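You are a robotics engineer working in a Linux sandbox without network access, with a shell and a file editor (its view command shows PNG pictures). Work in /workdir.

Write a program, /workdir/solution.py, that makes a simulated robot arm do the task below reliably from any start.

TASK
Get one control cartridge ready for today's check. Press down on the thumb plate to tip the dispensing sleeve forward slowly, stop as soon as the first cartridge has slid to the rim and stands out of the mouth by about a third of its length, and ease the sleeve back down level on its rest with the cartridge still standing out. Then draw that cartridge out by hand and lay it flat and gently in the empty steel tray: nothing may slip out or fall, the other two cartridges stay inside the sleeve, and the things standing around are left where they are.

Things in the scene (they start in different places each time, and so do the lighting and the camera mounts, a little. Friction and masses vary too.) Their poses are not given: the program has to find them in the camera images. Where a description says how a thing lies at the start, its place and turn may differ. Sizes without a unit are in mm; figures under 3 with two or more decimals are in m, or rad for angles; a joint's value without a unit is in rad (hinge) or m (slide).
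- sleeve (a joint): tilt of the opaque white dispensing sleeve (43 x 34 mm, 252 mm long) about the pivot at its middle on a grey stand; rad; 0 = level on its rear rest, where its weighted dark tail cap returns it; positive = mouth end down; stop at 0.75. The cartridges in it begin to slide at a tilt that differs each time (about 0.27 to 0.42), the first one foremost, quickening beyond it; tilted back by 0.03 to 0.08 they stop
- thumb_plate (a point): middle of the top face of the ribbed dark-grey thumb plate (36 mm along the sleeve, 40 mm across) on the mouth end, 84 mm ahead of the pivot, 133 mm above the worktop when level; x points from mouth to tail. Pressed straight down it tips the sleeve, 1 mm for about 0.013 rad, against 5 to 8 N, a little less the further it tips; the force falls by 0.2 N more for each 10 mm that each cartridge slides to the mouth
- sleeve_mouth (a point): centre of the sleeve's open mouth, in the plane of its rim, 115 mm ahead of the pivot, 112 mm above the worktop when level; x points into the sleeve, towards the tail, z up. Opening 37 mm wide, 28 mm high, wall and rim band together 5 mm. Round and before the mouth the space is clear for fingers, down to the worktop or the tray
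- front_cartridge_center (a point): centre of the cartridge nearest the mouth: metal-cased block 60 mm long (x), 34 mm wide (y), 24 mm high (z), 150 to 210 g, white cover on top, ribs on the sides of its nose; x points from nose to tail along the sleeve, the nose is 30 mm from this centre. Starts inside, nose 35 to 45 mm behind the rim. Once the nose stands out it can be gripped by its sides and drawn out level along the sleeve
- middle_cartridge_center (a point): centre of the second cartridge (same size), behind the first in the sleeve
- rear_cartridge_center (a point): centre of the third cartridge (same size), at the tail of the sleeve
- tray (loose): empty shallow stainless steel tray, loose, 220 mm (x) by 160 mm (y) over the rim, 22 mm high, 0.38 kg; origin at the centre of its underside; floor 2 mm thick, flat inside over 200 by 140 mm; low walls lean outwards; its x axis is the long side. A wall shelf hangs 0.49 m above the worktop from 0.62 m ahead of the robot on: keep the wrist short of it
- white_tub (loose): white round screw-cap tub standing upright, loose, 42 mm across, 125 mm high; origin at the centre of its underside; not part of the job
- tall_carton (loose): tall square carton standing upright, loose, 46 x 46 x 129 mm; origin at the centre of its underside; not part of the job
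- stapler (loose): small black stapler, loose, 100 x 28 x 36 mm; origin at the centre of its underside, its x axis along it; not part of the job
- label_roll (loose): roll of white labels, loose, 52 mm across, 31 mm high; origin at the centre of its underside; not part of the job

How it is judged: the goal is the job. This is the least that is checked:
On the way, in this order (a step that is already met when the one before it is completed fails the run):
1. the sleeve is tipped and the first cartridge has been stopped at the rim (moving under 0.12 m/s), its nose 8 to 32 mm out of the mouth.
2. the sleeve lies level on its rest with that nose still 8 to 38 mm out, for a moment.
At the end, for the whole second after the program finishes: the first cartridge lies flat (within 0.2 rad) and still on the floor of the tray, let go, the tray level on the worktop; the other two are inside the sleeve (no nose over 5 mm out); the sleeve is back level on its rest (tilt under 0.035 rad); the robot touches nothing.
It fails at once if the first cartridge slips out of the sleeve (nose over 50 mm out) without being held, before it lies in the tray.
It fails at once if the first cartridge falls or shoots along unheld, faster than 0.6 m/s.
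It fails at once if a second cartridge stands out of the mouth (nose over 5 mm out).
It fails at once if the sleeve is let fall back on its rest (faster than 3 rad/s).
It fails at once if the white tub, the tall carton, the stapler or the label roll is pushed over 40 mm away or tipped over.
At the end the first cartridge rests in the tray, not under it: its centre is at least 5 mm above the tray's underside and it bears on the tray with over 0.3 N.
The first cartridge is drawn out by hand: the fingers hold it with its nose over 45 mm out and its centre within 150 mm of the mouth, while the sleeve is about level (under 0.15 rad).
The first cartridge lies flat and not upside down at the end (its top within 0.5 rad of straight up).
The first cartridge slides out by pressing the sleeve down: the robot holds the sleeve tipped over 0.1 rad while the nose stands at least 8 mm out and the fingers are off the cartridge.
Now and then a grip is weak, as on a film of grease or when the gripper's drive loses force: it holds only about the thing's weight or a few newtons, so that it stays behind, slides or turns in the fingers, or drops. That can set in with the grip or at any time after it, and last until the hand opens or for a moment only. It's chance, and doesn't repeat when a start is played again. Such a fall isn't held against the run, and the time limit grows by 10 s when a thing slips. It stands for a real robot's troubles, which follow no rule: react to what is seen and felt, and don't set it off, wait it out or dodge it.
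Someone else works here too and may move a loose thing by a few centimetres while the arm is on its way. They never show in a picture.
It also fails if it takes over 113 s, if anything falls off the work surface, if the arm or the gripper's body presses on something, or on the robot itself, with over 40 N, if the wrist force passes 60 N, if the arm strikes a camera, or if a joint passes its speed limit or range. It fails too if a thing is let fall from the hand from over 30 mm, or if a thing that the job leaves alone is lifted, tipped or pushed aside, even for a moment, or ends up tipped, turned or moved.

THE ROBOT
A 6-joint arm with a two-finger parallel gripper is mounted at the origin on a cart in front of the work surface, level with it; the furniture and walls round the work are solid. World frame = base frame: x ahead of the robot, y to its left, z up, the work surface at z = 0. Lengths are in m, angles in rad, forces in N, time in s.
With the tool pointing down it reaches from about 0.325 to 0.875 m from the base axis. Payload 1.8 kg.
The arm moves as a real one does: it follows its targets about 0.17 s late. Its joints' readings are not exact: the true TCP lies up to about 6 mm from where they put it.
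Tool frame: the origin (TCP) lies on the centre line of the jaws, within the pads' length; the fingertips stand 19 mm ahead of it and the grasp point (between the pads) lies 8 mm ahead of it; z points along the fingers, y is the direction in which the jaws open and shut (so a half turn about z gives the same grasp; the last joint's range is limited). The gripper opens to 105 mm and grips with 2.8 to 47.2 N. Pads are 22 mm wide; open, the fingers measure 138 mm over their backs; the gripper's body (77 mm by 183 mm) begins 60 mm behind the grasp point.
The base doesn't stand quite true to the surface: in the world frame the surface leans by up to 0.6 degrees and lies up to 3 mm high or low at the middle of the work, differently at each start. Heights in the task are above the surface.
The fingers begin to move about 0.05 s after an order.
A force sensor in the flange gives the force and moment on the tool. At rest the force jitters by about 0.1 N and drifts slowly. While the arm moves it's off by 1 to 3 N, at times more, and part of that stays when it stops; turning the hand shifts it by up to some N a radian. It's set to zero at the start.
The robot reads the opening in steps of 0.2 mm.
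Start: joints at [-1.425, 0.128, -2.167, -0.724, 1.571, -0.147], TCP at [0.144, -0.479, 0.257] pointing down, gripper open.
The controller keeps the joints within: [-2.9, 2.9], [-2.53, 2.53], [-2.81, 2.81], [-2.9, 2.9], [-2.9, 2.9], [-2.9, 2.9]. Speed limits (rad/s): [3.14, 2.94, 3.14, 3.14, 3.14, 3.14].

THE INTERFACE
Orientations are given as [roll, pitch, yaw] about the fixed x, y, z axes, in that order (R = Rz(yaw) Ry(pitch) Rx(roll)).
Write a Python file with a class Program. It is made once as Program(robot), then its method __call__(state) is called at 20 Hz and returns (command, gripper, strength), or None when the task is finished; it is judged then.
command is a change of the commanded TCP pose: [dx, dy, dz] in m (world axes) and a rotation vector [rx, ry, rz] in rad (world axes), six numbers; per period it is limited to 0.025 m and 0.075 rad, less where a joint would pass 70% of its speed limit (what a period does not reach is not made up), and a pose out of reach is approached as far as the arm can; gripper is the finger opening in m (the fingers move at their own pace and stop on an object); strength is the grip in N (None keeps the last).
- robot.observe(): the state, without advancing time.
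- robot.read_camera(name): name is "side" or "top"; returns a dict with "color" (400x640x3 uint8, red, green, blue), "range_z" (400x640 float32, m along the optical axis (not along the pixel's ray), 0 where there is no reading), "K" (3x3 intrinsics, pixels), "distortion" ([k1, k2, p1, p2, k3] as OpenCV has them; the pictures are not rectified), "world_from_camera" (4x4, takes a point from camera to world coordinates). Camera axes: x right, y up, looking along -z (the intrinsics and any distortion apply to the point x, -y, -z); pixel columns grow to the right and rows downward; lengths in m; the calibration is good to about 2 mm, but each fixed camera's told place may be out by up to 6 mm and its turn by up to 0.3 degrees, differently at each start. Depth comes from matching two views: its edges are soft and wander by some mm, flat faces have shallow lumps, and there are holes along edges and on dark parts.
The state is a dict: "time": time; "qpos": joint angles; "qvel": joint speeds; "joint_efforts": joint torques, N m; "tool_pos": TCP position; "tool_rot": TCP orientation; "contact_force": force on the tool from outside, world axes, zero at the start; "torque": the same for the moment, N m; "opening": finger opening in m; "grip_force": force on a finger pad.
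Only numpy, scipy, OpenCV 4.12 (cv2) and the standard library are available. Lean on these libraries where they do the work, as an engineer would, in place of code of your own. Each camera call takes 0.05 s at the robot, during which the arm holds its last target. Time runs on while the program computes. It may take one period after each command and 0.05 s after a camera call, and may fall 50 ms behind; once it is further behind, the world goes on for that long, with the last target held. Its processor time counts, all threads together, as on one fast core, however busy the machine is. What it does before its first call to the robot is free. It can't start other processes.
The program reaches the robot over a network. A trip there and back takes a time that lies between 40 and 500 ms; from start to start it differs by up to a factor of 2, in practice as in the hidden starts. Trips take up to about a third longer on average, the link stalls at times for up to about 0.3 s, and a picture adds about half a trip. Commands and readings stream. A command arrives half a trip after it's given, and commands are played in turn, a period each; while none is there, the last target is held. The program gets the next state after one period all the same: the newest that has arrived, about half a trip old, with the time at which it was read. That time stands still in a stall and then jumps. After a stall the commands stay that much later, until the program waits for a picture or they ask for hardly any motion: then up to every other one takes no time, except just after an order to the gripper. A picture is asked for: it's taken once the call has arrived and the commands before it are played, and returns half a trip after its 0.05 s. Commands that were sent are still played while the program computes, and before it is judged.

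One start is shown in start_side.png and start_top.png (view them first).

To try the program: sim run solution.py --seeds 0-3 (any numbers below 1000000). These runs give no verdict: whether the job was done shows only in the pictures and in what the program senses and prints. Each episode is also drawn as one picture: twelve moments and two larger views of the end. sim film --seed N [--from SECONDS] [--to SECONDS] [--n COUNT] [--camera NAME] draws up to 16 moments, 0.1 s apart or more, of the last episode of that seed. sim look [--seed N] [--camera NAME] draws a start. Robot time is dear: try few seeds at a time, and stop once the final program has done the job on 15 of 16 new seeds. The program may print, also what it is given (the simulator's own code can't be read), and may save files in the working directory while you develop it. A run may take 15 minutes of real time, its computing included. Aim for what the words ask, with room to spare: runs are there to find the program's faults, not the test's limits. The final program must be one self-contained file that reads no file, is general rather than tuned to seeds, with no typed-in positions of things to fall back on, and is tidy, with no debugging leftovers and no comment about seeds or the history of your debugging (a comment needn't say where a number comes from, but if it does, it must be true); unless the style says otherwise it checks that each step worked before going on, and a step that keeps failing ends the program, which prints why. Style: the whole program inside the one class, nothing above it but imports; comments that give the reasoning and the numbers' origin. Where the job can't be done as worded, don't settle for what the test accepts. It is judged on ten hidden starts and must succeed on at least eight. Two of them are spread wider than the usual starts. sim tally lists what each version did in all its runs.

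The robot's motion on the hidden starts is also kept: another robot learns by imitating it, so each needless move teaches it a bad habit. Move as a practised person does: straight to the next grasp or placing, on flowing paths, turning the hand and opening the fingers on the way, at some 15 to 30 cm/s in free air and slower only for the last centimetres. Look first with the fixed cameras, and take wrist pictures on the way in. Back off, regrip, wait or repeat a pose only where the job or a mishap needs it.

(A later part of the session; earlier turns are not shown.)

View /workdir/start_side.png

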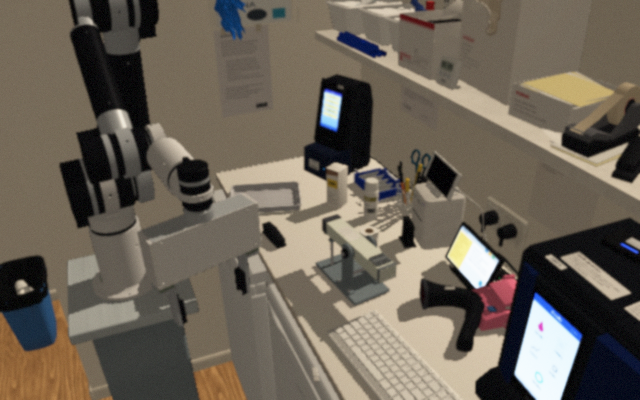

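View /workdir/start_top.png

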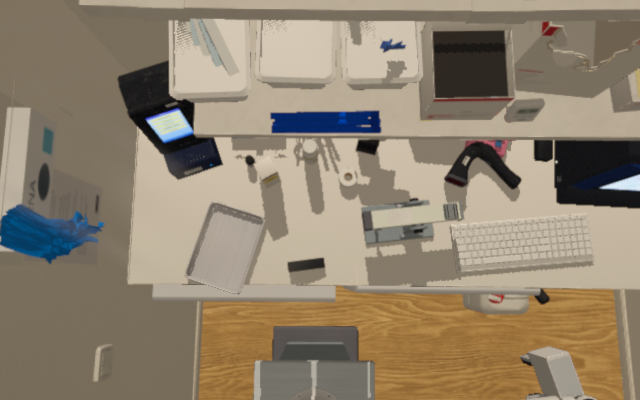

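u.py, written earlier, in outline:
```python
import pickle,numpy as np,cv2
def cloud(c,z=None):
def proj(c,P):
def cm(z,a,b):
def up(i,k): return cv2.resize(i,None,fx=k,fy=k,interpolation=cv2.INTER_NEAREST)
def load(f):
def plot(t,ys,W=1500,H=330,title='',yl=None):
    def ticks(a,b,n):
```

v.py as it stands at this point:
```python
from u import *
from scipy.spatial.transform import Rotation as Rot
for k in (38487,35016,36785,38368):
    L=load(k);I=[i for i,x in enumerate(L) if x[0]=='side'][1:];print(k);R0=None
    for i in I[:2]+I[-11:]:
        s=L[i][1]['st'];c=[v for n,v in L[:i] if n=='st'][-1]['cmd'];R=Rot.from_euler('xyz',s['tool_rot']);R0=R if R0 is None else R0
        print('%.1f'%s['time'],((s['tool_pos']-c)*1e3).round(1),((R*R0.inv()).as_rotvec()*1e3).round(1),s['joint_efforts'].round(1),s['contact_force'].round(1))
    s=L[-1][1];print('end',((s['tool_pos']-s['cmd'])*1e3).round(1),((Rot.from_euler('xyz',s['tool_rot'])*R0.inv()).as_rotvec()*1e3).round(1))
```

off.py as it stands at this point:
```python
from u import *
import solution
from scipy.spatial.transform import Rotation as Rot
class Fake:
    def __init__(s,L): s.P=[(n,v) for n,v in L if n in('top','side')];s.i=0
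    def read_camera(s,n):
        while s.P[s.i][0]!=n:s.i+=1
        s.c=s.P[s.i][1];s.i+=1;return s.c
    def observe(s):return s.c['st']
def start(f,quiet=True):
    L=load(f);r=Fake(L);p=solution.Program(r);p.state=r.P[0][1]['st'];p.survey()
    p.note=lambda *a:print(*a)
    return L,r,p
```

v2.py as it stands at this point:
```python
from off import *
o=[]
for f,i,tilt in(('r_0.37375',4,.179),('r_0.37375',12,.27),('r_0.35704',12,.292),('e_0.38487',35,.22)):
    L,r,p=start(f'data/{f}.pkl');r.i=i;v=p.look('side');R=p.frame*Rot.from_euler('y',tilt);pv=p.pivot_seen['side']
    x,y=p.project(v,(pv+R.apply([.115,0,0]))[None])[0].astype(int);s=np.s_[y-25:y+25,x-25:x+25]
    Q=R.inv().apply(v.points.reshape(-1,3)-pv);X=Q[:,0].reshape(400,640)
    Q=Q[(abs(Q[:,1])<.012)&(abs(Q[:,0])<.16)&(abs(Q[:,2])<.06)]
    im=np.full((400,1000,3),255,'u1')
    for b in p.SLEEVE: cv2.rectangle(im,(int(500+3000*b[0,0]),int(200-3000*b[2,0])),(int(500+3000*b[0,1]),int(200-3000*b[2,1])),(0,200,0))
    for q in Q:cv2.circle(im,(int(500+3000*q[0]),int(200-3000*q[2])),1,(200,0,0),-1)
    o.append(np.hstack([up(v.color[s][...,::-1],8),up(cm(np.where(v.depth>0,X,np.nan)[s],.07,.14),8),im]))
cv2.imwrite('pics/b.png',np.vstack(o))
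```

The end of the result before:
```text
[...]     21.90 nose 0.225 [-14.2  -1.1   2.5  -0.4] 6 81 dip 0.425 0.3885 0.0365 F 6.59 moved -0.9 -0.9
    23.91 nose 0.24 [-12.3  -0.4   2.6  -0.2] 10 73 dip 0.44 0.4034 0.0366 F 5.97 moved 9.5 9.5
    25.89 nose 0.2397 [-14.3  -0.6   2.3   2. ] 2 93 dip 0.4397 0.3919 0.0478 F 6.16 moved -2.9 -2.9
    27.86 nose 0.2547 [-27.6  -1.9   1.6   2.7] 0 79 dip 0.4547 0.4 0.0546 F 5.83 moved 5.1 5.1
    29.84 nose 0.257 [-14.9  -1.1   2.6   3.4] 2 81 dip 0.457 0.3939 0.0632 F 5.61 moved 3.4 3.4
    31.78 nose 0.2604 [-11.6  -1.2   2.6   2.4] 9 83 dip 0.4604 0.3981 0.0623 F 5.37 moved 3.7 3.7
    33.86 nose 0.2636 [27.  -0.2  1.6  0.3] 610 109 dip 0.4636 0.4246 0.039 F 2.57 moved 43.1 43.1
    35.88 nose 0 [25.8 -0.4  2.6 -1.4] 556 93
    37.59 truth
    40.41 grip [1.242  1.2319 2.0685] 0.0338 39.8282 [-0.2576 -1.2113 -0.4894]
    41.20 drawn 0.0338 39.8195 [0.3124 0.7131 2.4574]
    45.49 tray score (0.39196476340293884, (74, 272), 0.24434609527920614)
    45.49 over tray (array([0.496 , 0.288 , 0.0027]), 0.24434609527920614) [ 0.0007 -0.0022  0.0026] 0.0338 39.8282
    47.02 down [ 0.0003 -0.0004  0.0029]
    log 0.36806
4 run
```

```bash
cd /workdir; cat > v.py <<'E'
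from u import *
o=[]
for k,n in ((36806,(-7,-5,-3,-2,-1)),(35704,(-11,-8,-3,-2,-1)),(38487,(-8,-7,-3,-2,-1)),(35016,(-5,-4,-3,-2,-1))):
    L=load(k);I=[i for i,x in enumerate(L) if x[0]=='note' and x[1][1]=='dip'];T=np.arange(0,1.45,.01);Z=[];F=[];Fz=[];Q=[];E=[]
    for j in n:
        S=[v for m,v in L[I[j-1]:I[j]] if m=='st'][:29];g=lambda k:np.array([s[k] for s in S]);t=g('time');t=t-np.median(t-np.arange(29)*.05)
        f=lambda y:np.interp(T,t,y)
        Z.append(f(g('tool_pos')[:,2]-g('cmd')[:,2].min())*1e3);F.append(f(np.linalg.norm(g('contact_force'),axis=1)));Fz.append(f(g('contact_force')[:,2]));Q.append(f(g('qpos')[:,2]-S[0]['qpos'][2])*1e3);E.append(f(g('joint_efforts')[:,0]))
    o.append(np.vstack([plot(T,Z,480,380,f'{k} z r,g,b,k,m'),plot(T,F,480,300,'|F|',(0,10)),plot(T,Fz,480,300,'Fz',(0,10)),plot(T,Q,480,180,'q3'),plot(T,E,480,220,'eff1')]))
cv2.imwrite('pics/a.png',np.hstack(o))
E
python3 v.py
```

View /workdir/pics/a.png

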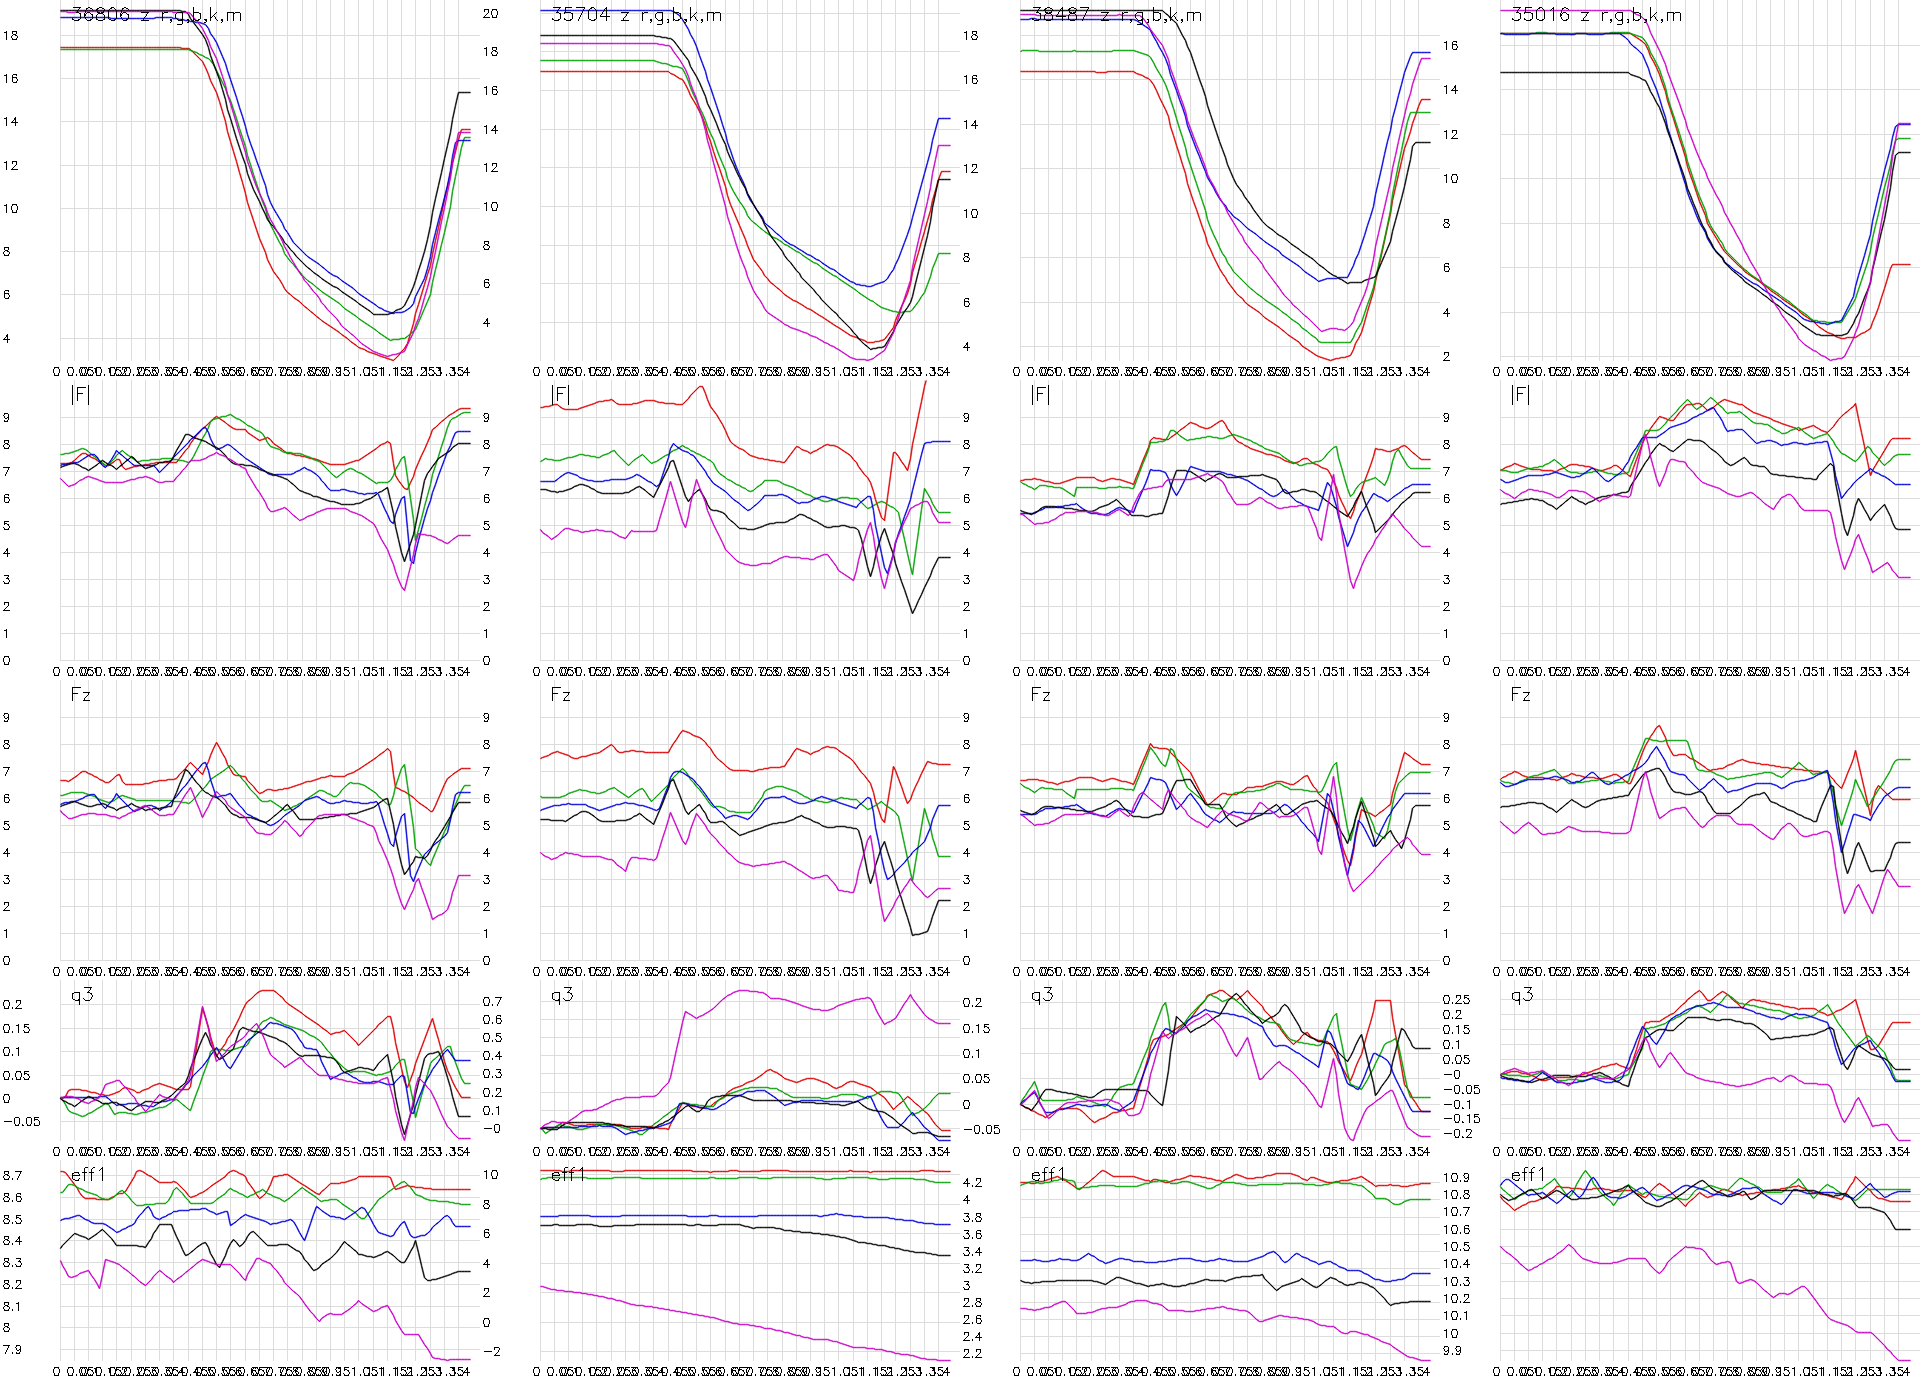

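```bash
cd /workdir; which gcc cc; cat > armfit.py <<'E'
from u import *
from scipy.optimize import least_squares
D=[]
for k in (36806,35704,38487,35016):
    L=load(k);I=[i for i,x in enumerate(L) if x[0]=='note' and x[1][1]=='dip']
    for j in range(1,len(I)):
        S=[v for m,v in L[I[j-1]:I[j]] if m=='st'][:29];c0=[v for m,v in L[:I[j-1]] if m=='st'][-1]['cmd'][2]
        g=lambda k:np.array([s[k] for s in S]);t=g('time');t=t-np.median(t-np.arange(29)*.05)
        D.append((t,(g('tool_pos')[:,2]-c0)*1e3,(g('cmd')[:,2]-c0)*1e3,np.linalg.norm(g('contact_force'),axis=1),g('contact_force')[:,2]))
dt=.004;T=np.arange(0,1.5,dt);n=len(D)
Fm=np.array([np.interp(T,d[0],d[3]) for d in D]);Fz=np.array([np.interp(T,d[0],d[4]) for d in D])
def sim(p,dl):
    tau,w,ze,fr,ki,thr,cp,im=p
    C=np.array([np.interp(T-a,np.arange(30)*.05,np.r_[0,d[2]]) for d,a in zip(D,dl)])
    z=np.array([d[1][:4].mean() for d in D]);I=z+fr-cp*Fz[:,:40].mean(1);r=np.zeros(n);v=np.zeros(n);Z=[]
    for i in range(len(T)):
        r=r+(C[:,i]-r)*dt/tau;I=np.where(Fm[:,i]<thr+.6,np.clip(I+ki*dt*(r-z)/(1+np.exp((Fm[:,i]-thr)/.15)),-im,im),I)
        v=v+dt*(w*w*(r+I-z+cp*Fz[:,i])-2*ze*w*v);v=np.sign(v)*np.maximum(abs(v)-dt*w*w*fr,0);z=z+v*dt;Z.append(z)
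    Z=np.array(Z).T
    return np.array([np.interp(d[0],T,y)-d[1] for d,y in zip(D,Z)])
p=np.array([.04,30,1,2,3,5.7,.08,5]);dl=np.full(n,.25)
for it in range(5):
    G=np.arange(.1,.4,.004);dl=G[np.argmin([(sim(p,np.full(n,g))**2).sum(1) for g in G],0)]
    s=least_squares(lambda x:sim(x[:-1],dl+x[-1]).ravel(),np.r_[p,0.001],x_scale=np.r_[p,.05],loss='soft_l1',f_scale=.2,diff_step=1e-3,max_nfev=20,bounds=([.008,5,.2,0,0,4,0,1,-.1],[.3,80,2.5,5,10,8,.4,12,.1]));p=s.x[:-1]
    print(p,np.median(abs(s.fun)),s.fun.std())
print(dl)
E
python3 armfit.py
```

```text
[ 0.0637 33.9663  1.0131  1.6983  1.7881  5.2621  0.4    10.3758] 0.19676544133717955 0.7030178755622537
[ 0.1043 20.3937  0.5294  1.6451  1.9509  5.2152  0.4    11.4186] 0.18205303427347808 0.6879489302371828
[ 0.1046 20.2882  0.5273  1.6417  2.0451  5.1924  0.4    11.4186] 0.18283237776905148 0.6866086847044707
[ 0.1044 20.457   0.5266  1.6421  2.0603  5.1927  0.4    11.4186] 0.18852320904048447 0.686730038336082
[ 0.1096 20.111   0.5001  1.6301  2.0997  5.1879  0.4    11.945 ] 0.1847455358415937 0.6860599050907699
[0.28  0.26  0.264 0.28  0.272 0.264 0.26  0.284 0.296 0.264 0.288 0.256 0.268 0.236 0.26  0.292 0.296 0.308 0.28  0.272 0.276 0.332 0.3   0.32  0.26  0.308
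 0.272 0.284 0.252 0.216 0.212 0.2   0.216 0.212 0.22  0.204 0.228 0.228 0.208 0.304 0.228 0.312 0.272 0.248 0.272 0.292]
which: no gcc in (/usr/local/sbin:/usr/local/bin:/usr/sbin:/usr/bin:/sbin:/bin)
which: no cc in (/usr/local/sbin:/usr/local/bin:/usr/sbin:/usr/bin:/sbin:/bin)
```

```bash
cd /workdir; cat > mc.py <<'E'
import numpy as np,sys
from multiprocessing import Pool
ease=lambda n:np.sin(np.pi/2*np.arange(1,n+1)/n)**2
def run(P,N=1200,show=False):
    P=dict(dict(L=.08,nq=7,ns=9,rate=.12,lift=[.07,.12,.16,.19,.21],inc=.015,w0=9,w1=7,gain=.6,up=.005,acc=15,ff=0,fo=0,det=.5,stall=1,dw=0),**P)
    R=np.random.default_rng(1);U=lambda a,b:R.uniform(a,b,N);L=P['L']
    on=U(.27,.42);M0=U(5.8,8)*.08;mg=U(.15,.21)*9.81*3*.93;x0=U(-.045,-.035);x=0*x0;u=0*x0;hz=U(1.0,1.18);thr=U(5.3,5.8);J=U(.013,.02)
    cmd=np.full(N,.16);r=cmd*L;z=r-.0012;v=0*z;I=np.full(N,.001);th=z/L;om=0*z
    depth=np.full(N,.30+(P['ns']<5)*.01);act=np.ones(N,bool);cnt=0*x;loads=[];nose=np.full(N,np.nan);dt=.0025;found=np.zeros(N,bool);off0=None;drift=0
    for it in range(40):
        q=np.r_[ease(P['nq']),np.ones(P['ns'])];rt=P['rate']*.05;d=np.where(act,depth,.1)
        seq=[cmd+(i+1)*rt+s*(d-cmd-len(q)*rt) for i,s in enumerate(q)]+[d]*P['dw']+[d-l for l in P['lift']];seq=np.array([cmd]+seq);n=len(seq)-1
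        arr=np.arange(n)[:,None]*.05+R.exponential(.012,(n,N));s0=U(-.3,7.7/P['stall']);s1=s0+U(.05,.27);arr=np.where((arr>s0)&(arr<s1),s1,arr)
        for i in range(1,n):arr[i]=np.maximum(arr[i],arr[i-1]+.05)
        pk=0*z;xb=x.copy();h=hz*(1+R.normal(0,.02,N))
        for t in np.arange(0,n*.05+.9,dt):
            c=seq[(arr<=t).sum(0),np.arange(N)]
            r+=(c*L-r)*dt/.105;F=np.where(z>th*L,np.maximum(12000*(z-th*L)+120*(v-om*L),0),0)
            I+=2.1*dt*(r-z)*(F*h<thr)
            v+=dt*(410*(r+I-z-.00015*F)-21*v);v=np.sign(v)*np.maximum(abs(v)-dt*410*.00164,0);z+=v*dt
            al=(F*L-(M0-mg*np.minimum(x,.08))-.06*om)/J;om+=al*dt;th+=om*dt
            u=np.maximum(u+dt*(10.4*(th-on)+.35*(x-.015)*al),0)*act;x+=u*dt;pk=np.maximum(pk,z/L)
        cmd=seq[-1];cnt+=act;drift=drift*.7+R.normal(0,.1,N)
        loads.append((M0-mg*x)/L+drift+R.normal(0,.08,N));felt=(loads[-2:][0]-loads[-1])/(65*.08/L)
        bef=nose;nose=np.where(x+x0>-.007,x+x0+R.normal(0,.0015,N),np.nan);mv=np.where(np.isnan(nose-bef),felt,nose-bef)
        if show:print(' | '.join('%.3f %.3f %5.1f %5.1f'%(pk[j]-on[j],depth[j]-pk[j],(x-xb)[j]*1e3,(x+x0)[j]*1e3) if act[j] else ' '*23 for j in range(5)))
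        act&=~(nose>P['acc']/1e3)
        if not act.any():break
        found=~np.isnan(nose)|(np.median(loads[:3],0)-loads[-1]>P['det']+.4)|(np.median(loads[-5:][:3],0)-loads[-1]>P['det'])
        w=np.where(np.isnan(nose),P['w0'],P['w1'])/1e3;off=depth-pk
        depth=depth+np.where(found,np.clip(P['gain']*(w-mv),-.04,P['up'])-P['ff']*np.maximum(mv,0),P['inc'])
    f=(x+x0)*1e3
    return 'over38 %.3f over32 %.3f stuck %.3f dips %.1f max %d mean %.1f'%((f>38).mean(),(f>32).mean(),act.mean(),cnt.mean(),cnt.max(),np.median(f))
if __name__=='__main__':
    V=eval(sys.argv[1])
    if V==0: run({},5,True);sys.exit()
    for p,o in zip(V,Pool(4).map(run,V)):print(o,p)
E
export OMP_NUM_THREADS=1; python3 mc.py 0; time python3 mc.py "[{}, dict(L=.096),dict(stall=.001),dict(L=.096,stall=.001)]+[dict(L=L,nq=q,ns=s,rate=r) for L in(.08,.096) for q,s,r in((3,6,.12),(3,3,.12),(5,2,.12),(5,5,.12),(3,4,.25),(7,3,.25),(3,9,.12),(8,0,.3))]"
```

```text
-0.080 0.033   0.0 -40.5 | -0.142 0.029   0.0 -43.7 | -0.024 0.033   0.0 -41.0 | -0.146 0.034   0.0 -43.0 | -0.048 0.032   0.0 -42.4
-0.076 0.044   0.0 -40.5 | -0.133 0.035   0.0 -43.7 | -0.022 0.045   0.0 -41.0 | -0.131 0.034   0.0 -43.0 | -0.049 0.047   0.0 -42.4
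-0.069 0.052   0.0 -40.5 | -0.118 0.035   0.0 -43.7 | -0.015 0.053   0.0 -41.0 | -0.116 0.034   0.0 -43.0 | -0.046 0.059   0.0 -42.4
-0.060 0.059   0.0 -40.5 | -0.103 0.035   0.0 -43.7 | -0.007 0.061   0.0 -41.0 | -0.101 0.034   0.0 -43.0 | -0.039 0.067   0.0 -42.4
-0.049 0.062   0.0 -40.5 | -0.087 0.035   0.0 -43.7 | 0.002 0.066   0.0 -41.0 | -0.086 0.033   0.0 -43.0 | -0.030 0.073   0.0 -42.4
-0.039 0.068   0.0 -40.5 | -0.073 0.035   0.0 -43.7 | 0.013 0.070   1.4 -39.6 | -0.079 0.042   0.0 -43.0 | -0.019 0.077   0.0 -42.4
-0.028 0.071   0.0 -40.5 | -0.058 0.035   0.0 -43.7 | 0.024 0.074   7.2 -32.4 | -0.065 0.042   0.0 -43.0 | -0.007 0.080   0.0 -42.4
-0.015 0.073   0.0 -40.5 | -0.043 0.035   0.0 -43.7 | 0.036 0.077  21.3 -11.1 | -0.050 0.043   0.0 -43.0 | 0.005 0.083   0.1 -42.3
-0.003 0.076   0.0 -40.5 | -0.028 0.035   0.0 -43.7 | 0.085 0.022 151.6 140.6 | -0.035 0.043   0.0 -43.0 | 0.020 0.083   5.3 -37.0
0.010 0.078   0.7 -39.8 | -0.013 0.035   0.0 -43.7 |                         | -0.020 0.043   0.0 -43.0 | 0.035 0.084  20.1 -17.0
0.022 0.081   5.9 -33.9 | 0.002 0.035   0.0 -43.7 |                         | -0.005 0.043   0.0 -43.0 | 0.098 0.012 283.0 266.0
0.037 0.082  25.9  -8.0 | 0.017 0.035   2.5 -41.1 |                         | 0.010 0.043   0.6 -42.4 |                        
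0.095 0.013 243.7 235.7 | 0.033 0.035  14.6 -26.5 |                         | 0.026 0.041   8.6 -33.8 |                        
                        | 0.029 0.033  10.7 -15.8 |                         | 0.019 0.048   3.9 -30.0 |                        
                        | 0.013 0.048   1.1 -14.7 |                         | 0.015 0.057   2.0 -27.9 |                        
                        | 0.006 0.061   0.0 -14.7 |                         | 0.012 0.064   1.1 -26.9 |                        
                        | 0.001 0.069   0.0 -14.7 |                         | 0.021 0.070   4.9 -22.0 |                        
                        | 0.000 0.075   0.0 -14.7 |                         | 0.021 0.074   4.8 -17.2 |                        
                        | 0.002 0.078   0.0 -14.7 |                         | 0.014 0.079   1.7 -15.5 |                        
                        | 0.003 0.081   0.0 -14.7 |                         | 0.017 0.081   3.0 -12.6 |                        
                        | 0.007 0.082   0.0 -14.7 |                         | 0.023 0.081   6.4  -6.1 |                        
                        | 0.011 0.083   0.6 -14.0 |                         | 0.086 0.016 178.2 172.0 |                        
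                        | 0.015 0.084   1.9 -12.1 |                         |                         |                        
                        | 0.020 0.084   4.2  -7.9 |                         |                         |                        
                        | 0.030 0.075  13.0   5.1 |                         |                         |                        
                        | 0.095 0.011 217.9 223.1 |                         |                         |                        
over38 0.851 over32 0.877 stuck 0.000 dips 16.3 max 31 mean 191.8 {}
over38 0.704 over32 0.729 stuck 0.000 dips 12.1 max 26 mean 126.0 {'L': 0.096}
over38 0.865 over32 0.887 stuck 0.000 dips 16.4 max 31 mean 195.0 {'stall': 0.001}
over38 0.696 over32 0.717 stuck 0.000 dips 12.2 max 27 mean 127.1 {'L': 0.096, 'stall': 0.001}
over38 0.680 over32 0.729 stuck 0.000 dips 15.7 max 32 mean 70.1 {'L': 0.08, 'nq': 3, 'ns': 6, 'rate': 0.12}
over38 0.132 over32 0.253 stuck 0.000 dips 14.9 max 27 mean 25.5 {'L': 0.08, 'nq': 3, 'ns': 3, 'rate': 0.12}
over38 0.180 over32 0.327 stuck 0.000 dips 15.1 max 27 mean 27.1 {'L': 0.08, 'nq': 5, 'ns': 2, 'rate': 0.12}
over38 0.718 over32 0.766 stuck 0.000 dips 15.7 max 31 mean 74.3 {'L': 0.08, 'nq': 5, 'ns': 5, 'rate': 0.12}
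over38 0.495 over32 0.633 stuck 0.000 dips 15.5 max 29 mean 37.8 {'L': 0.08, 'nq': 3, 'ns': 4, 'rate': 0.25}
over38 0.698 over32 0.767 stuck 0.000 dips 15.9 max 29 mean 53.0 {'L': 0.08, 'nq': 7, 'ns': 3, 'rate': 0.25}
over38 0.754 over32 0.796 stuck 0.000 dips 15.7 max 30 mean 118.4 {'L': 0.08, 'nq': 3, 'ns': 9, 'rate': 0.12}
over38 0.317 over32 0.440 stuck 0.000 dips 16.2 max 27 mean 29.7 {'L': 0.08, 'nq': 8, 'ns': 0, 'rate': 0.3}
over38 0.487 over32 0.547 stuck 0.000 dips 12.2 max 24 mean 36.4 {'L': 0.096, 'nq': 3, 'ns': 6, 'rate': 0.12}
over38 0.128 over32 0.228 stuck 0.000 dips 12.6 max 21 mean 24.9 {'L': 0.096, 'nq': 3, 'ns': 3, 'rate': 0.12}
over38 0.188 over32 0.331 stuck 0.000 dips 12.7 max 20 mean 26.5 {'L': 0.096, 'nq': 5, 'ns': 2, 'rate': 0.12}
over38 0.542 over32 0.604 stuck 0.000 dips 12.3 max 25 mean 44.1 {'L': 0.096, 'nq': 5, 'ns': 5, 'rate': 0.12}
over38 0.333 over32 0.448 stuck 0.000 dips 12.7 max 22 mean 30.0 {'L': 0.096, 'nq': 3, 'ns': 4, 'rate': 0.25}
over38 0.567 over32 0.647 stuck 0.000 dips 12.6 max 24 mean 43.3 {'L': 0.096, 'nq': 7, 'ns': 3, 'rate': 0.25}
over38 0.576 over32 0.613 stuck 0.000 dips 11.9 max 25 mean 56.4 {'L': 0.096, 'nq': 3, 'ns': 9, 'rate': 0.12}
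over38 0.360 over32 0.483 stuck 0.000 dips 13.6 max 24 mean 31.3 {'L': 0.096, 'nq': 8, 'ns': 0, 'rate': 0.3}

real	0m8.176s
user	0m27.059s
sys	0m0.071s
```

```bash
cd /workdir; export OMP_NUM_THREADS=1; sed -i "s/depth=np.full(N,.30+(P\['ns'\]<5)\*.01)/depth=np.full(N,P.get('d0',.33))/" mc.py; cat > opt.py <<'E'
from mc import *
R=np.random.default_rng(0)
LIFT=[[.07,.12,.16,.19,.21],[.12,.2,.24],[.1,.18,.24,.28],[.2,.25],[.15,.3],[.05,.1,.15,.2,.24]]
C=dict(L=[.08,.088,.094],nq=[2,3,4,5,6],ns=[0,1,2,3],rate=[0,.12,.25],lift=LIFT,inc=[.015,.02,.025],w0=[6,9,12],w1=[4,6,8],gain=[.6,1.,1.5],up=[.005,.01],acc=[13,15],ff=[0,.2,.4],det=[.4,.6])
pick=lambda k:C[k][R.integers(len(C[k]))]
res={}
def sc(o):w=o.split();return float(w[1])+.4*float(w[3])+float(w[5])+.003*float(w[7])
with Pool(4) as p:
    V=[{k:pick(k) for k in C} for i in range(120)]
    for g in range(6):
        for v,o in zip(V,p.map(run,V)):res[str(v)]=(sc(o),o,v)
        top=sorted(res.values(),key=lambda x:x[0])[:14]
        V=[{k:(pick(k) if R.random()<.2 else t[2][k]) for k in C} for t in top for i in range(6)]
for t in top:print(t[1],t[2])
for n in range(2,9):
    t=min([x for x in res.values() if x[2]['nq']+x[2]['ns']==n],key=lambda x:x[0]);print(n,t[1],t[2])
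E
python3 opt.py
```

```text
over38 0.022 over32 0.041 stuck 0.000 dips 11.9 max 25 mean 16.0 {'L': 0.088, 'nq': 4, 'ns': 3, 'rate': 0, 'lift': [0.07, 0.12, 0.16, 0.19, 0.21], 'inc': 0.02, 'w0': 9, 'w1': 4, 'gain': 1.5, 'up': 0.005, 'acc': 13, 'ff': 0.4, 'det': 0.4}
over38 0.029 over32 0.043 stuck 0.000 dips 11.2 max 20 mean 16.4 {'L': 0.094, 'nq': 4, 'ns': 2, 'rate': 0.12, 'lift': [0.07, 0.12, 0.16, 0.19, 0.21], 'inc': 0.025, 'w0': 6, 'w1': 6, 'gain': 1.5, 'up': 0.01, 'acc': 13, 'ff': 0.4, 'det': 0.4}
over38 0.031 over32 0.040 stuck 0.000 dips 11.0 max 20 mean 16.0 {'L': 0.094, 'nq': 4, 'ns': 2, 'rate': 0.12, 'lift': [0.07, 0.12, 0.16, 0.19, 0.21], 'inc': 0.025, 'w0': 6, 'w1': 4, 'gain': 1.5, 'up': 0.01, 'acc': 13, 'ff': 0.2, 'det': 0.4}
over38 0.031 over32 0.053 stuck 0.000 dips 10.6 max 17 mean 17.5 {'L': 0.088, 'nq': 2, 'ns': 3, 'rate': 0, 'lift': [0.07, 0.12, 0.16, 0.19, 0.21], 'inc': 0.02, 'w0': 12, 'w1': 8, 'gain': 1.0, 'up': 0.01, 'acc': 13, 'ff': 0.4, 'det': 0.4}
over38 0.033 over32 0.051 stuck 0.000 dips 10.5 max 20 mean 17.0 {'L': 0.088, 'nq': 2, 'ns': 3, 'rate': 0, 'lift': [0.07, 0.12, 0.16, 0.19, 0.21], 'inc': 0.02, 'w0': 12, 'w1': 6, 'gain': 1.5, 'up': 0.005, 'acc': 13, 'ff': 0.2, 'det': 0.6}
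over38 0.033 over32 0.052 stuck 0.000 dips 10.4 max 23 mean 18.0 {'L': 0.094, 'nq': 4, 'ns': 3, 'rate': 0, 'lift': [0.07, 0.12, 0.16, 0.19, 0.21], 'inc': 0.025, 'w0': 6, 'w1': 4, 'gain': 1.5, 'up': 0.005, 'acc': 15, 'ff': 0.2, 'det': 0.4}
over38 0.033 over32 0.048 stuck 0.000 dips 11.1 max 20 mean 16.4 {'L': 0.094, 'nq': 4, 'ns': 2, 'rate': 0, 'lift': [0.07, 0.12, 0.16, 0.19, 0.21], 'inc': 0.025, 'w0': 6, 'w1': 6, 'gain': 1.5, 'up': 0.01, 'acc': 13, 'ff': 0.4, 'det': 0.4}
over38 0.033 over32 0.048 stuck 0.000 dips 11.2 max 18 mean 17.1 {'L': 0.088, 'nq': 2, 'ns': 3, 'rate': 0, 'lift': [0.07, 0.12, 0.16, 0.19, 0.21], 'inc': 0.02, 'w0': 9, 'w1': 6, 'gain': 1.5, 'up': 0.01, 'acc': 13, 'ff': 0.2, 'det': 0.4}
over38 0.028 over32 0.041 stuck 0.000 dips 14.1 max 25 mean 17.6 {'L': 0.088, 'nq': 3, 'ns': 3, 'rate': 0, 'lift': [0.07, 0.12, 0.16, 0.19, 0.21], 'inc': 0.015, 'w0': 9, 'w1': 4, 'gain': 1.5, 'up': 0.01, 'acc': 15, 'ff': 0.4, 'det': 0.4}
over38 0.035 over32 0.056 stuck 0.000 dips 9.9 max 16 mean 18.3 {'L': 0.088, 'nq': 2, 'ns': 3, 'rate': 0, 'lift': [0.07, 0.12, 0.16, 0.19, 0.21], 'inc': 0.02, 'w0': 12, 'w1': 8, 'gain': 1.5, 'up': 0.01, 'acc': 13, 'ff': 0.2, 'det': 0.6}
over38 0.032 over32 0.050 stuck 0.000 dips 11.8 max 23 mean 16.2 {'L': 0.088, 'nq': 2, 'ns': 3, 'rate': 0, 'lift': [0.07, 0.12, 0.16, 0.19, 0.21], 'inc': 0.02, 'w0': 12, 'w1': 6, 'gain': 1.5, 'up': 0.005, 'acc': 13, 'ff': 0.4, 'det': 0.4}
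over38 0.033 over32 0.055 stuck 0.000 dips 10.8 max 22 mean 16.8 {'L': 0.088, 'nq': 4, 'ns': 3, 'rate': 0, 'lift': [0.07, 0.12, 0.16, 0.19, 0.21], 'inc': 0.02, 'w0': 9, 'w1': 4, 'gain': 1.0, 'up': 0.01, 'acc': 13, 'ff': 0.4, 'det': 0.4}
over38 0.034 over32 0.048 stuck 0.000 dips 11.4 max 21 mean 16.9 {'L': 0.088, 'nq': 2, 'ns': 3, 'rate': 0, 'lift': [0.07, 0.12, 0.16, 0.19, 0.21], 'inc': 0.02, 'w0': 12, 'w1': 8, 'gain': 1.5, 'up': 0.005, 'acc': 13, 'ff': 0.4, 'det': 0.4}
over38 0.035 over32 0.049 stuck 0.000 dips 11.0 max 23 mean 18.6 {'L': 0.094, 'nq': 4, 'ns': 3, 'rate': 0, 'lift': [0.07, 0.12, 0.16, 0.19, 0.21], 'inc': 0.02, 'w0': 9, 'w1': 6, 'gain': 1.5, 'up': 0.005, 'acc': 15, 'ff': 0.4, 'det': 0.4}
2 over38 0.057 over32 0.073 stuck 0.000 dips 14.6 max 24 mean 17.9 {'L': 0.088, 'nq': 2, 'ns': 0, 'rate': 0.12, 'lift': [0.05, 0.1, 0.15, 0.2, 0.24], 'inc': 0.025, 'w0': 9, 'w1': 4, 'gain': 1.5, 'up': 0.01, 'acc': 15, 'ff': 0.2, 'det': 0.4}
3 over38 0.048 over32 0.068 stuck 0.000 dips 13.9 max 21 mean 16.8 {'L': 0.088, 'nq': 2, 'ns': 1, 'rate': 0, 'lift': [0.07, 0.12, 0.16, 0.19, 0.21], 'inc': 0.02, 'w0': 9, 'w1': 6, 'gain': 1.5, 'up': 0.01, 'acc': 13, 'ff': 0.2, 'det': 0.4}
4 over38 0.047 over32 0.069 stuck 0.000 dips 11.8 max 24 mean 18.3 {'L': 0.094, 'nq': 4, 'ns': 0, 'rate': 0.12, 'lift': [0.05, 0.1, 0.15, 0.2, 0.24], 'inc': 0.025, 'w0': 9, 'w1': 4, 'gain': 1.0, 'up': 0.01, 'acc': 15, 'ff': 0.4, 'det': 0.6}
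5 over38 0.031 over32 0.053 stuck 0.000 dips 10.6 max 17 mean 17.5 {'L': 0.088, 'nq': 2, 'ns': 3, 'rate': 0, 'lift': [0.07, 0.12, 0.16, 0.19, 0.21], 'inc': 0.02, 'w0': 12, 'w1': 8, 'gain': 1.0, 'up': 0.01, 'acc': 13, 'ff': 0.4, 'det': 0.4}
6 over38 0.029 over32 0.043 stuck 0.000 dips 11.2 max 20 mean 16.4 {'L': 0.094, 'nq': 4, 'ns': 2, 'rate': 0.12, 'lift': [0.07, 0.12, 0.16, 0.19, 0.21], 'inc': 0.025, 'w0': 6, 'w1': 6, 'gain': 1.5, 'up': 0.01, 'acc': 13, 'ff': 0.4, 'det': 0.4}
7 over38 0.022 over32 0.041 stuck 0.000 dips 11.9 max 25 mean 16.0 {'L': 0.088, 'nq': 4, 'ns': 3, 'rate': 0, 'lift': [0.07, 0.12, 0.16, 0.19, 0.21], 'inc': 0.02, 'w0': 9, 'w1': 4, 'gain': 1.5, 'up': 0.005, 'acc': 13, 'ff': 0.4, 'det': 0.4}
8 over38 0.036 over32 0.074 stuck 0.000 dips 9.8 max 21 mean 17.1 {'L': 0.094, 'nq': 5, 'ns': 3, 'rate': 0.12, 'lift': [0.07, 0.12, 0.16, 0.19, 0.21], 'inc': 0.025, 'w0': 6, 'w1': 6, 'gain': 1.5, 'up': 0.01, 'acc': 13, 'ff': 0.4, 'det': 0.4}
```

```bash
cd /workdir; cat > v2.py <<'E'
from off import *
o=[]
for k in (38487,35704,35016,36806):
    L,r,p=start(k);i=[j for j,x in enumerate(L) if x[0]=='note' and x[1][1]=='truth'][0];c=L[i-1][1]
    n=[x[1] for x in L if x[0]=='note' and x[1][1]=='nose'][-1][3][0]
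    gx,gy=np.meshgrid(np.arange(.06,.16,.00025),np.arange(-.035,.035,.00025));m=proj(c,p.pivot_seen['top']+p.frame.apply(np.c_[gx.ravel(),gy.ravel(),np.where(gx.ravel()>.119,.010,.020)])).reshape(*gx.shape,2).astype('f4')
    im=cv2.remap(c['color'],m,None,2)[...,::-1].copy()
    for x in (66,102,115,115+n):im[::6,int((x-60)*4)]=(0,0,255)
    o.append(im[:280,:400])
o=[np.hstack(o)]
L,r,p=start(35704);N=[(sum(y[0] in('top','side') for y in L[:j])-1,x[1]) for j,x in enumerate(L) if x[0]=='note' and x[1][1]=='nose']
for i,nt in N[-4:]:
    r.i=i;tilt=nt[2];v=p.look('side');R=p.frame*Rot.from_euler('y',tilt);pv=p.pivot_seen['side']
    x,y=p.project(v,(pv+R.apply([.115,0,0]))[None])[0].astype(int);s=np.s_[y-25:y+25,x-25:x+25]
    Q=R.inv().apply(v.points.reshape(-1,3)-pv);X=Q[:,0].reshape(400,640)
    Q=Q[(abs(Q[:,1])<.012)&(abs(Q[:,0])<.18)&(abs(Q[:,2])<.06)]
    im=np.full((400,800,3),255,'u1')
    for b in p.MOUTH: cv2.rectangle(im,(int(200+3000*b[0,0]),int(200-3000*b[2,0])),(int(200+3000*b[0,1]),int(200-3000*b[2,1])),(0,200,0))
    for q in Q:cv2.circle(im,(int(200+3000*q[0]),int(200-3000*q[2])),1,(200,0,0),-1)
    o.append(np.hstack([up(v.color[s][...,::-1],8),up(cm(np.where(v.depth>0,X,np.nan)[s],.07,.15),8),im]))
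    m=p.comparer(v,np.array([[[0.112, 0.155], [-0.02, 0.02], [-0.015, 0.015]]]),R,pv)
    print([round(p.cost(m((p.MOUTH,R,pv),(p.CARTRIDGE,R,pv+R.apply([.085+s/1e3,0,-.002]))))) for s in range(-20,55,5)])
cv2.imwrite('pics/b.png',np.vstack(o))
E
python3 v2.py
```

View /workdir/pics/b.png

```text
[101, 87, 70, 65, 79, 99, 134, 185, 253, 322, 391, 464, 546, 633, 718]
[108, 93, 75, 68, 82, 102, 140, 191, 255, 327, 397, 462, 514, 551, 574]
[675, 661, 642, 615, 586, 561, 508, 452, 394, 335, 285, 253, 230, 207, 186]
[310, 290, 267, 240, 213, 185, 155, 107, 71, 54, 62, 88, 127, 183, 250]
```

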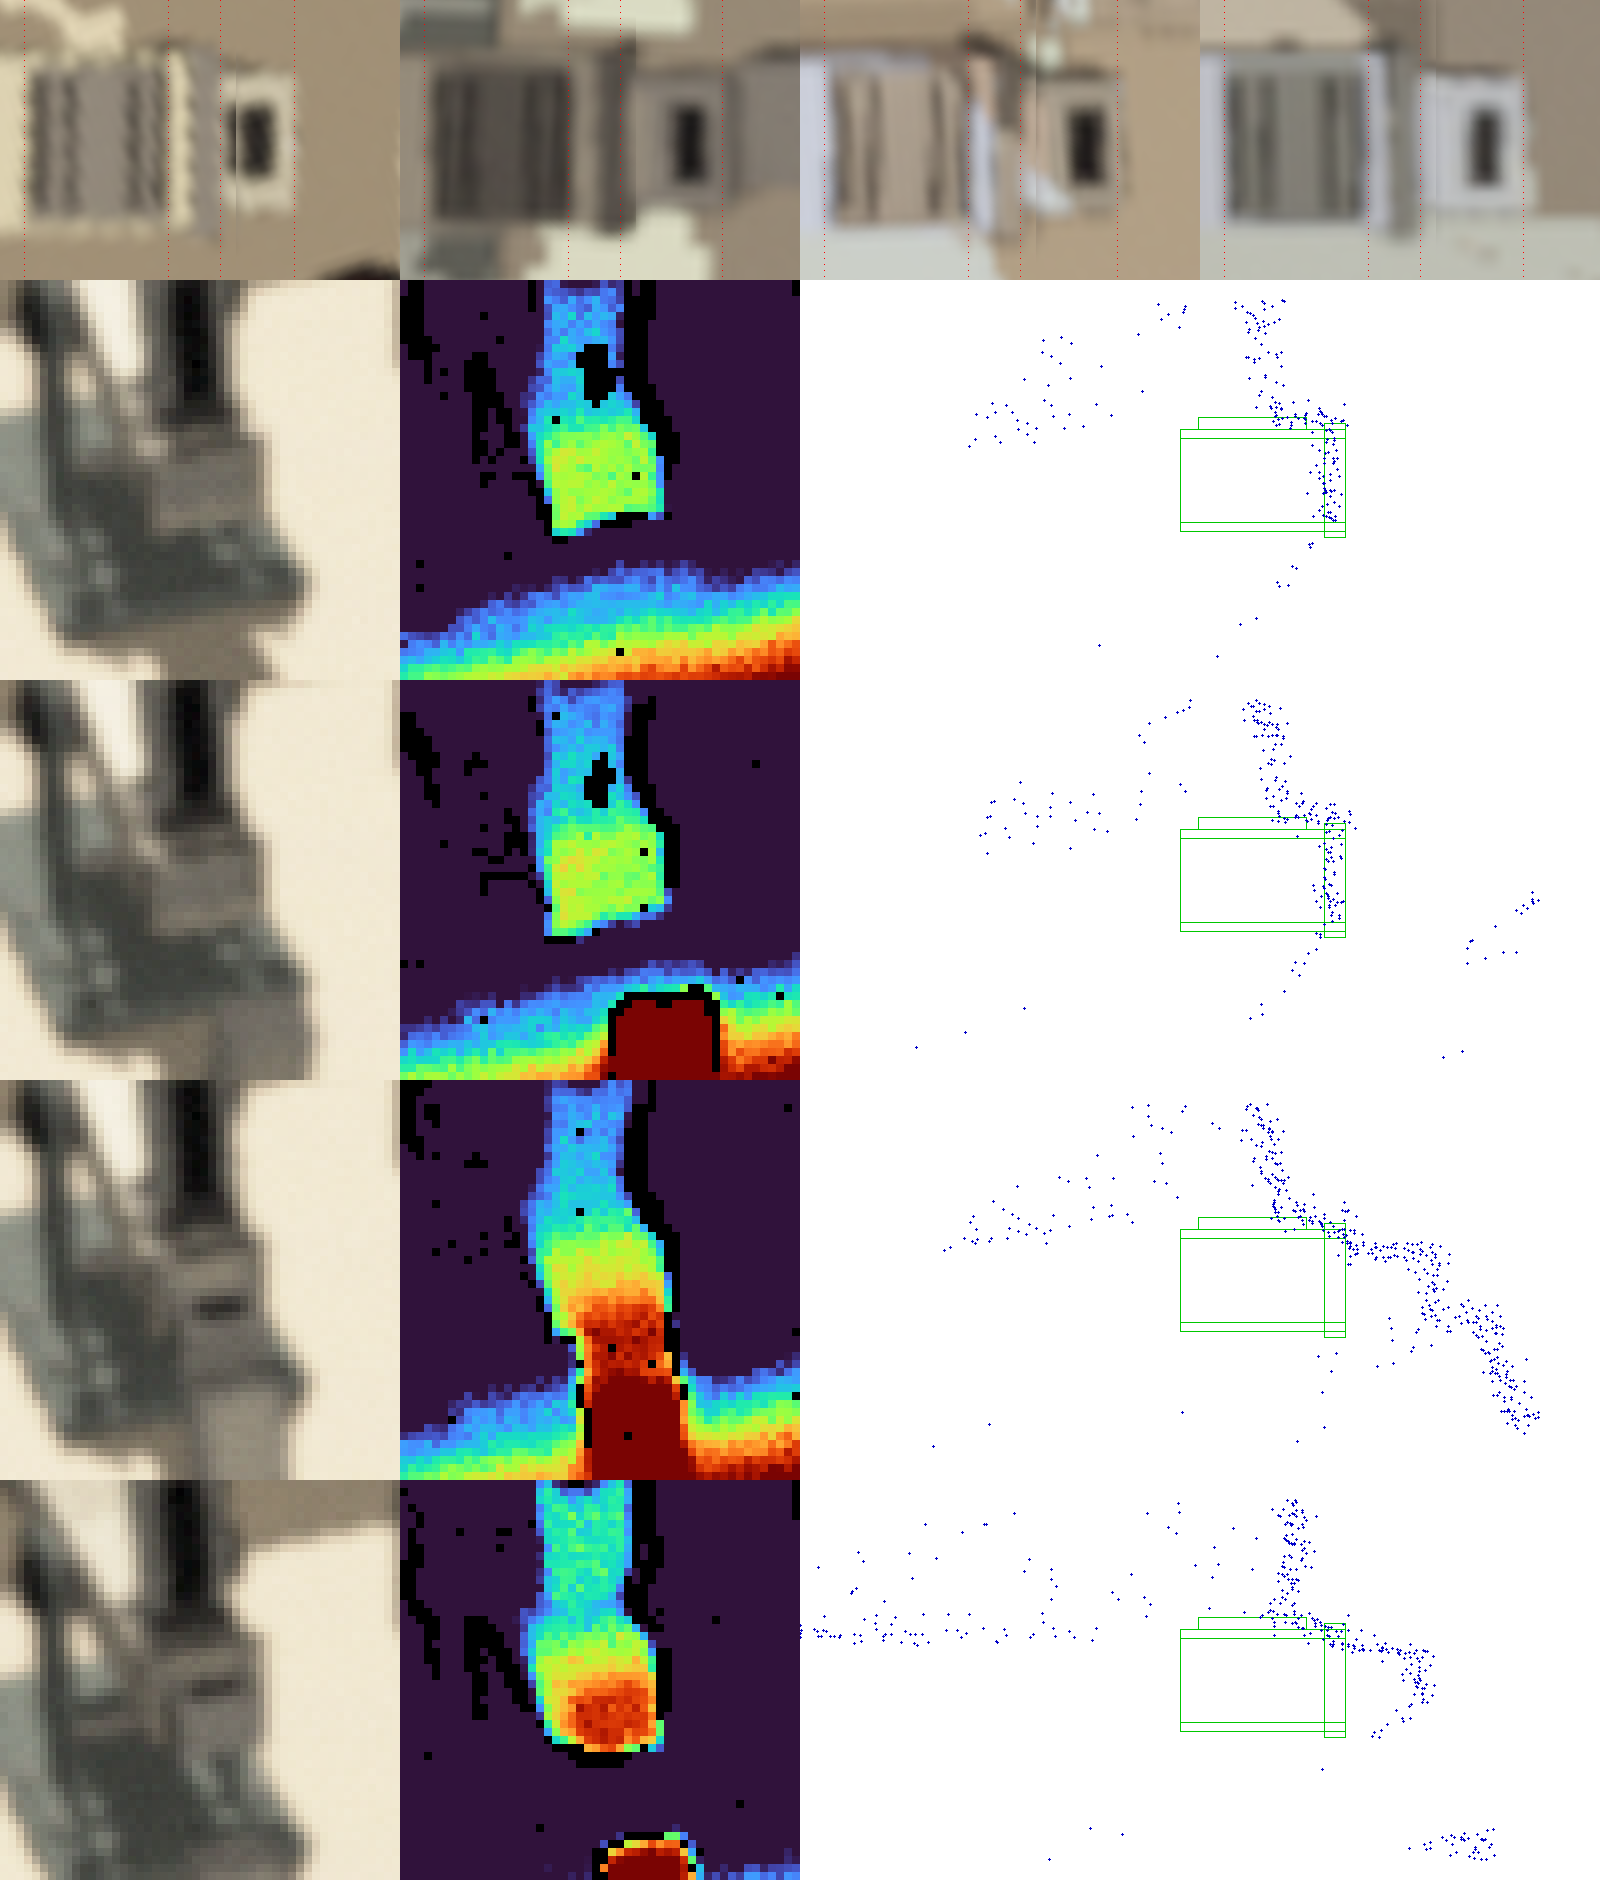

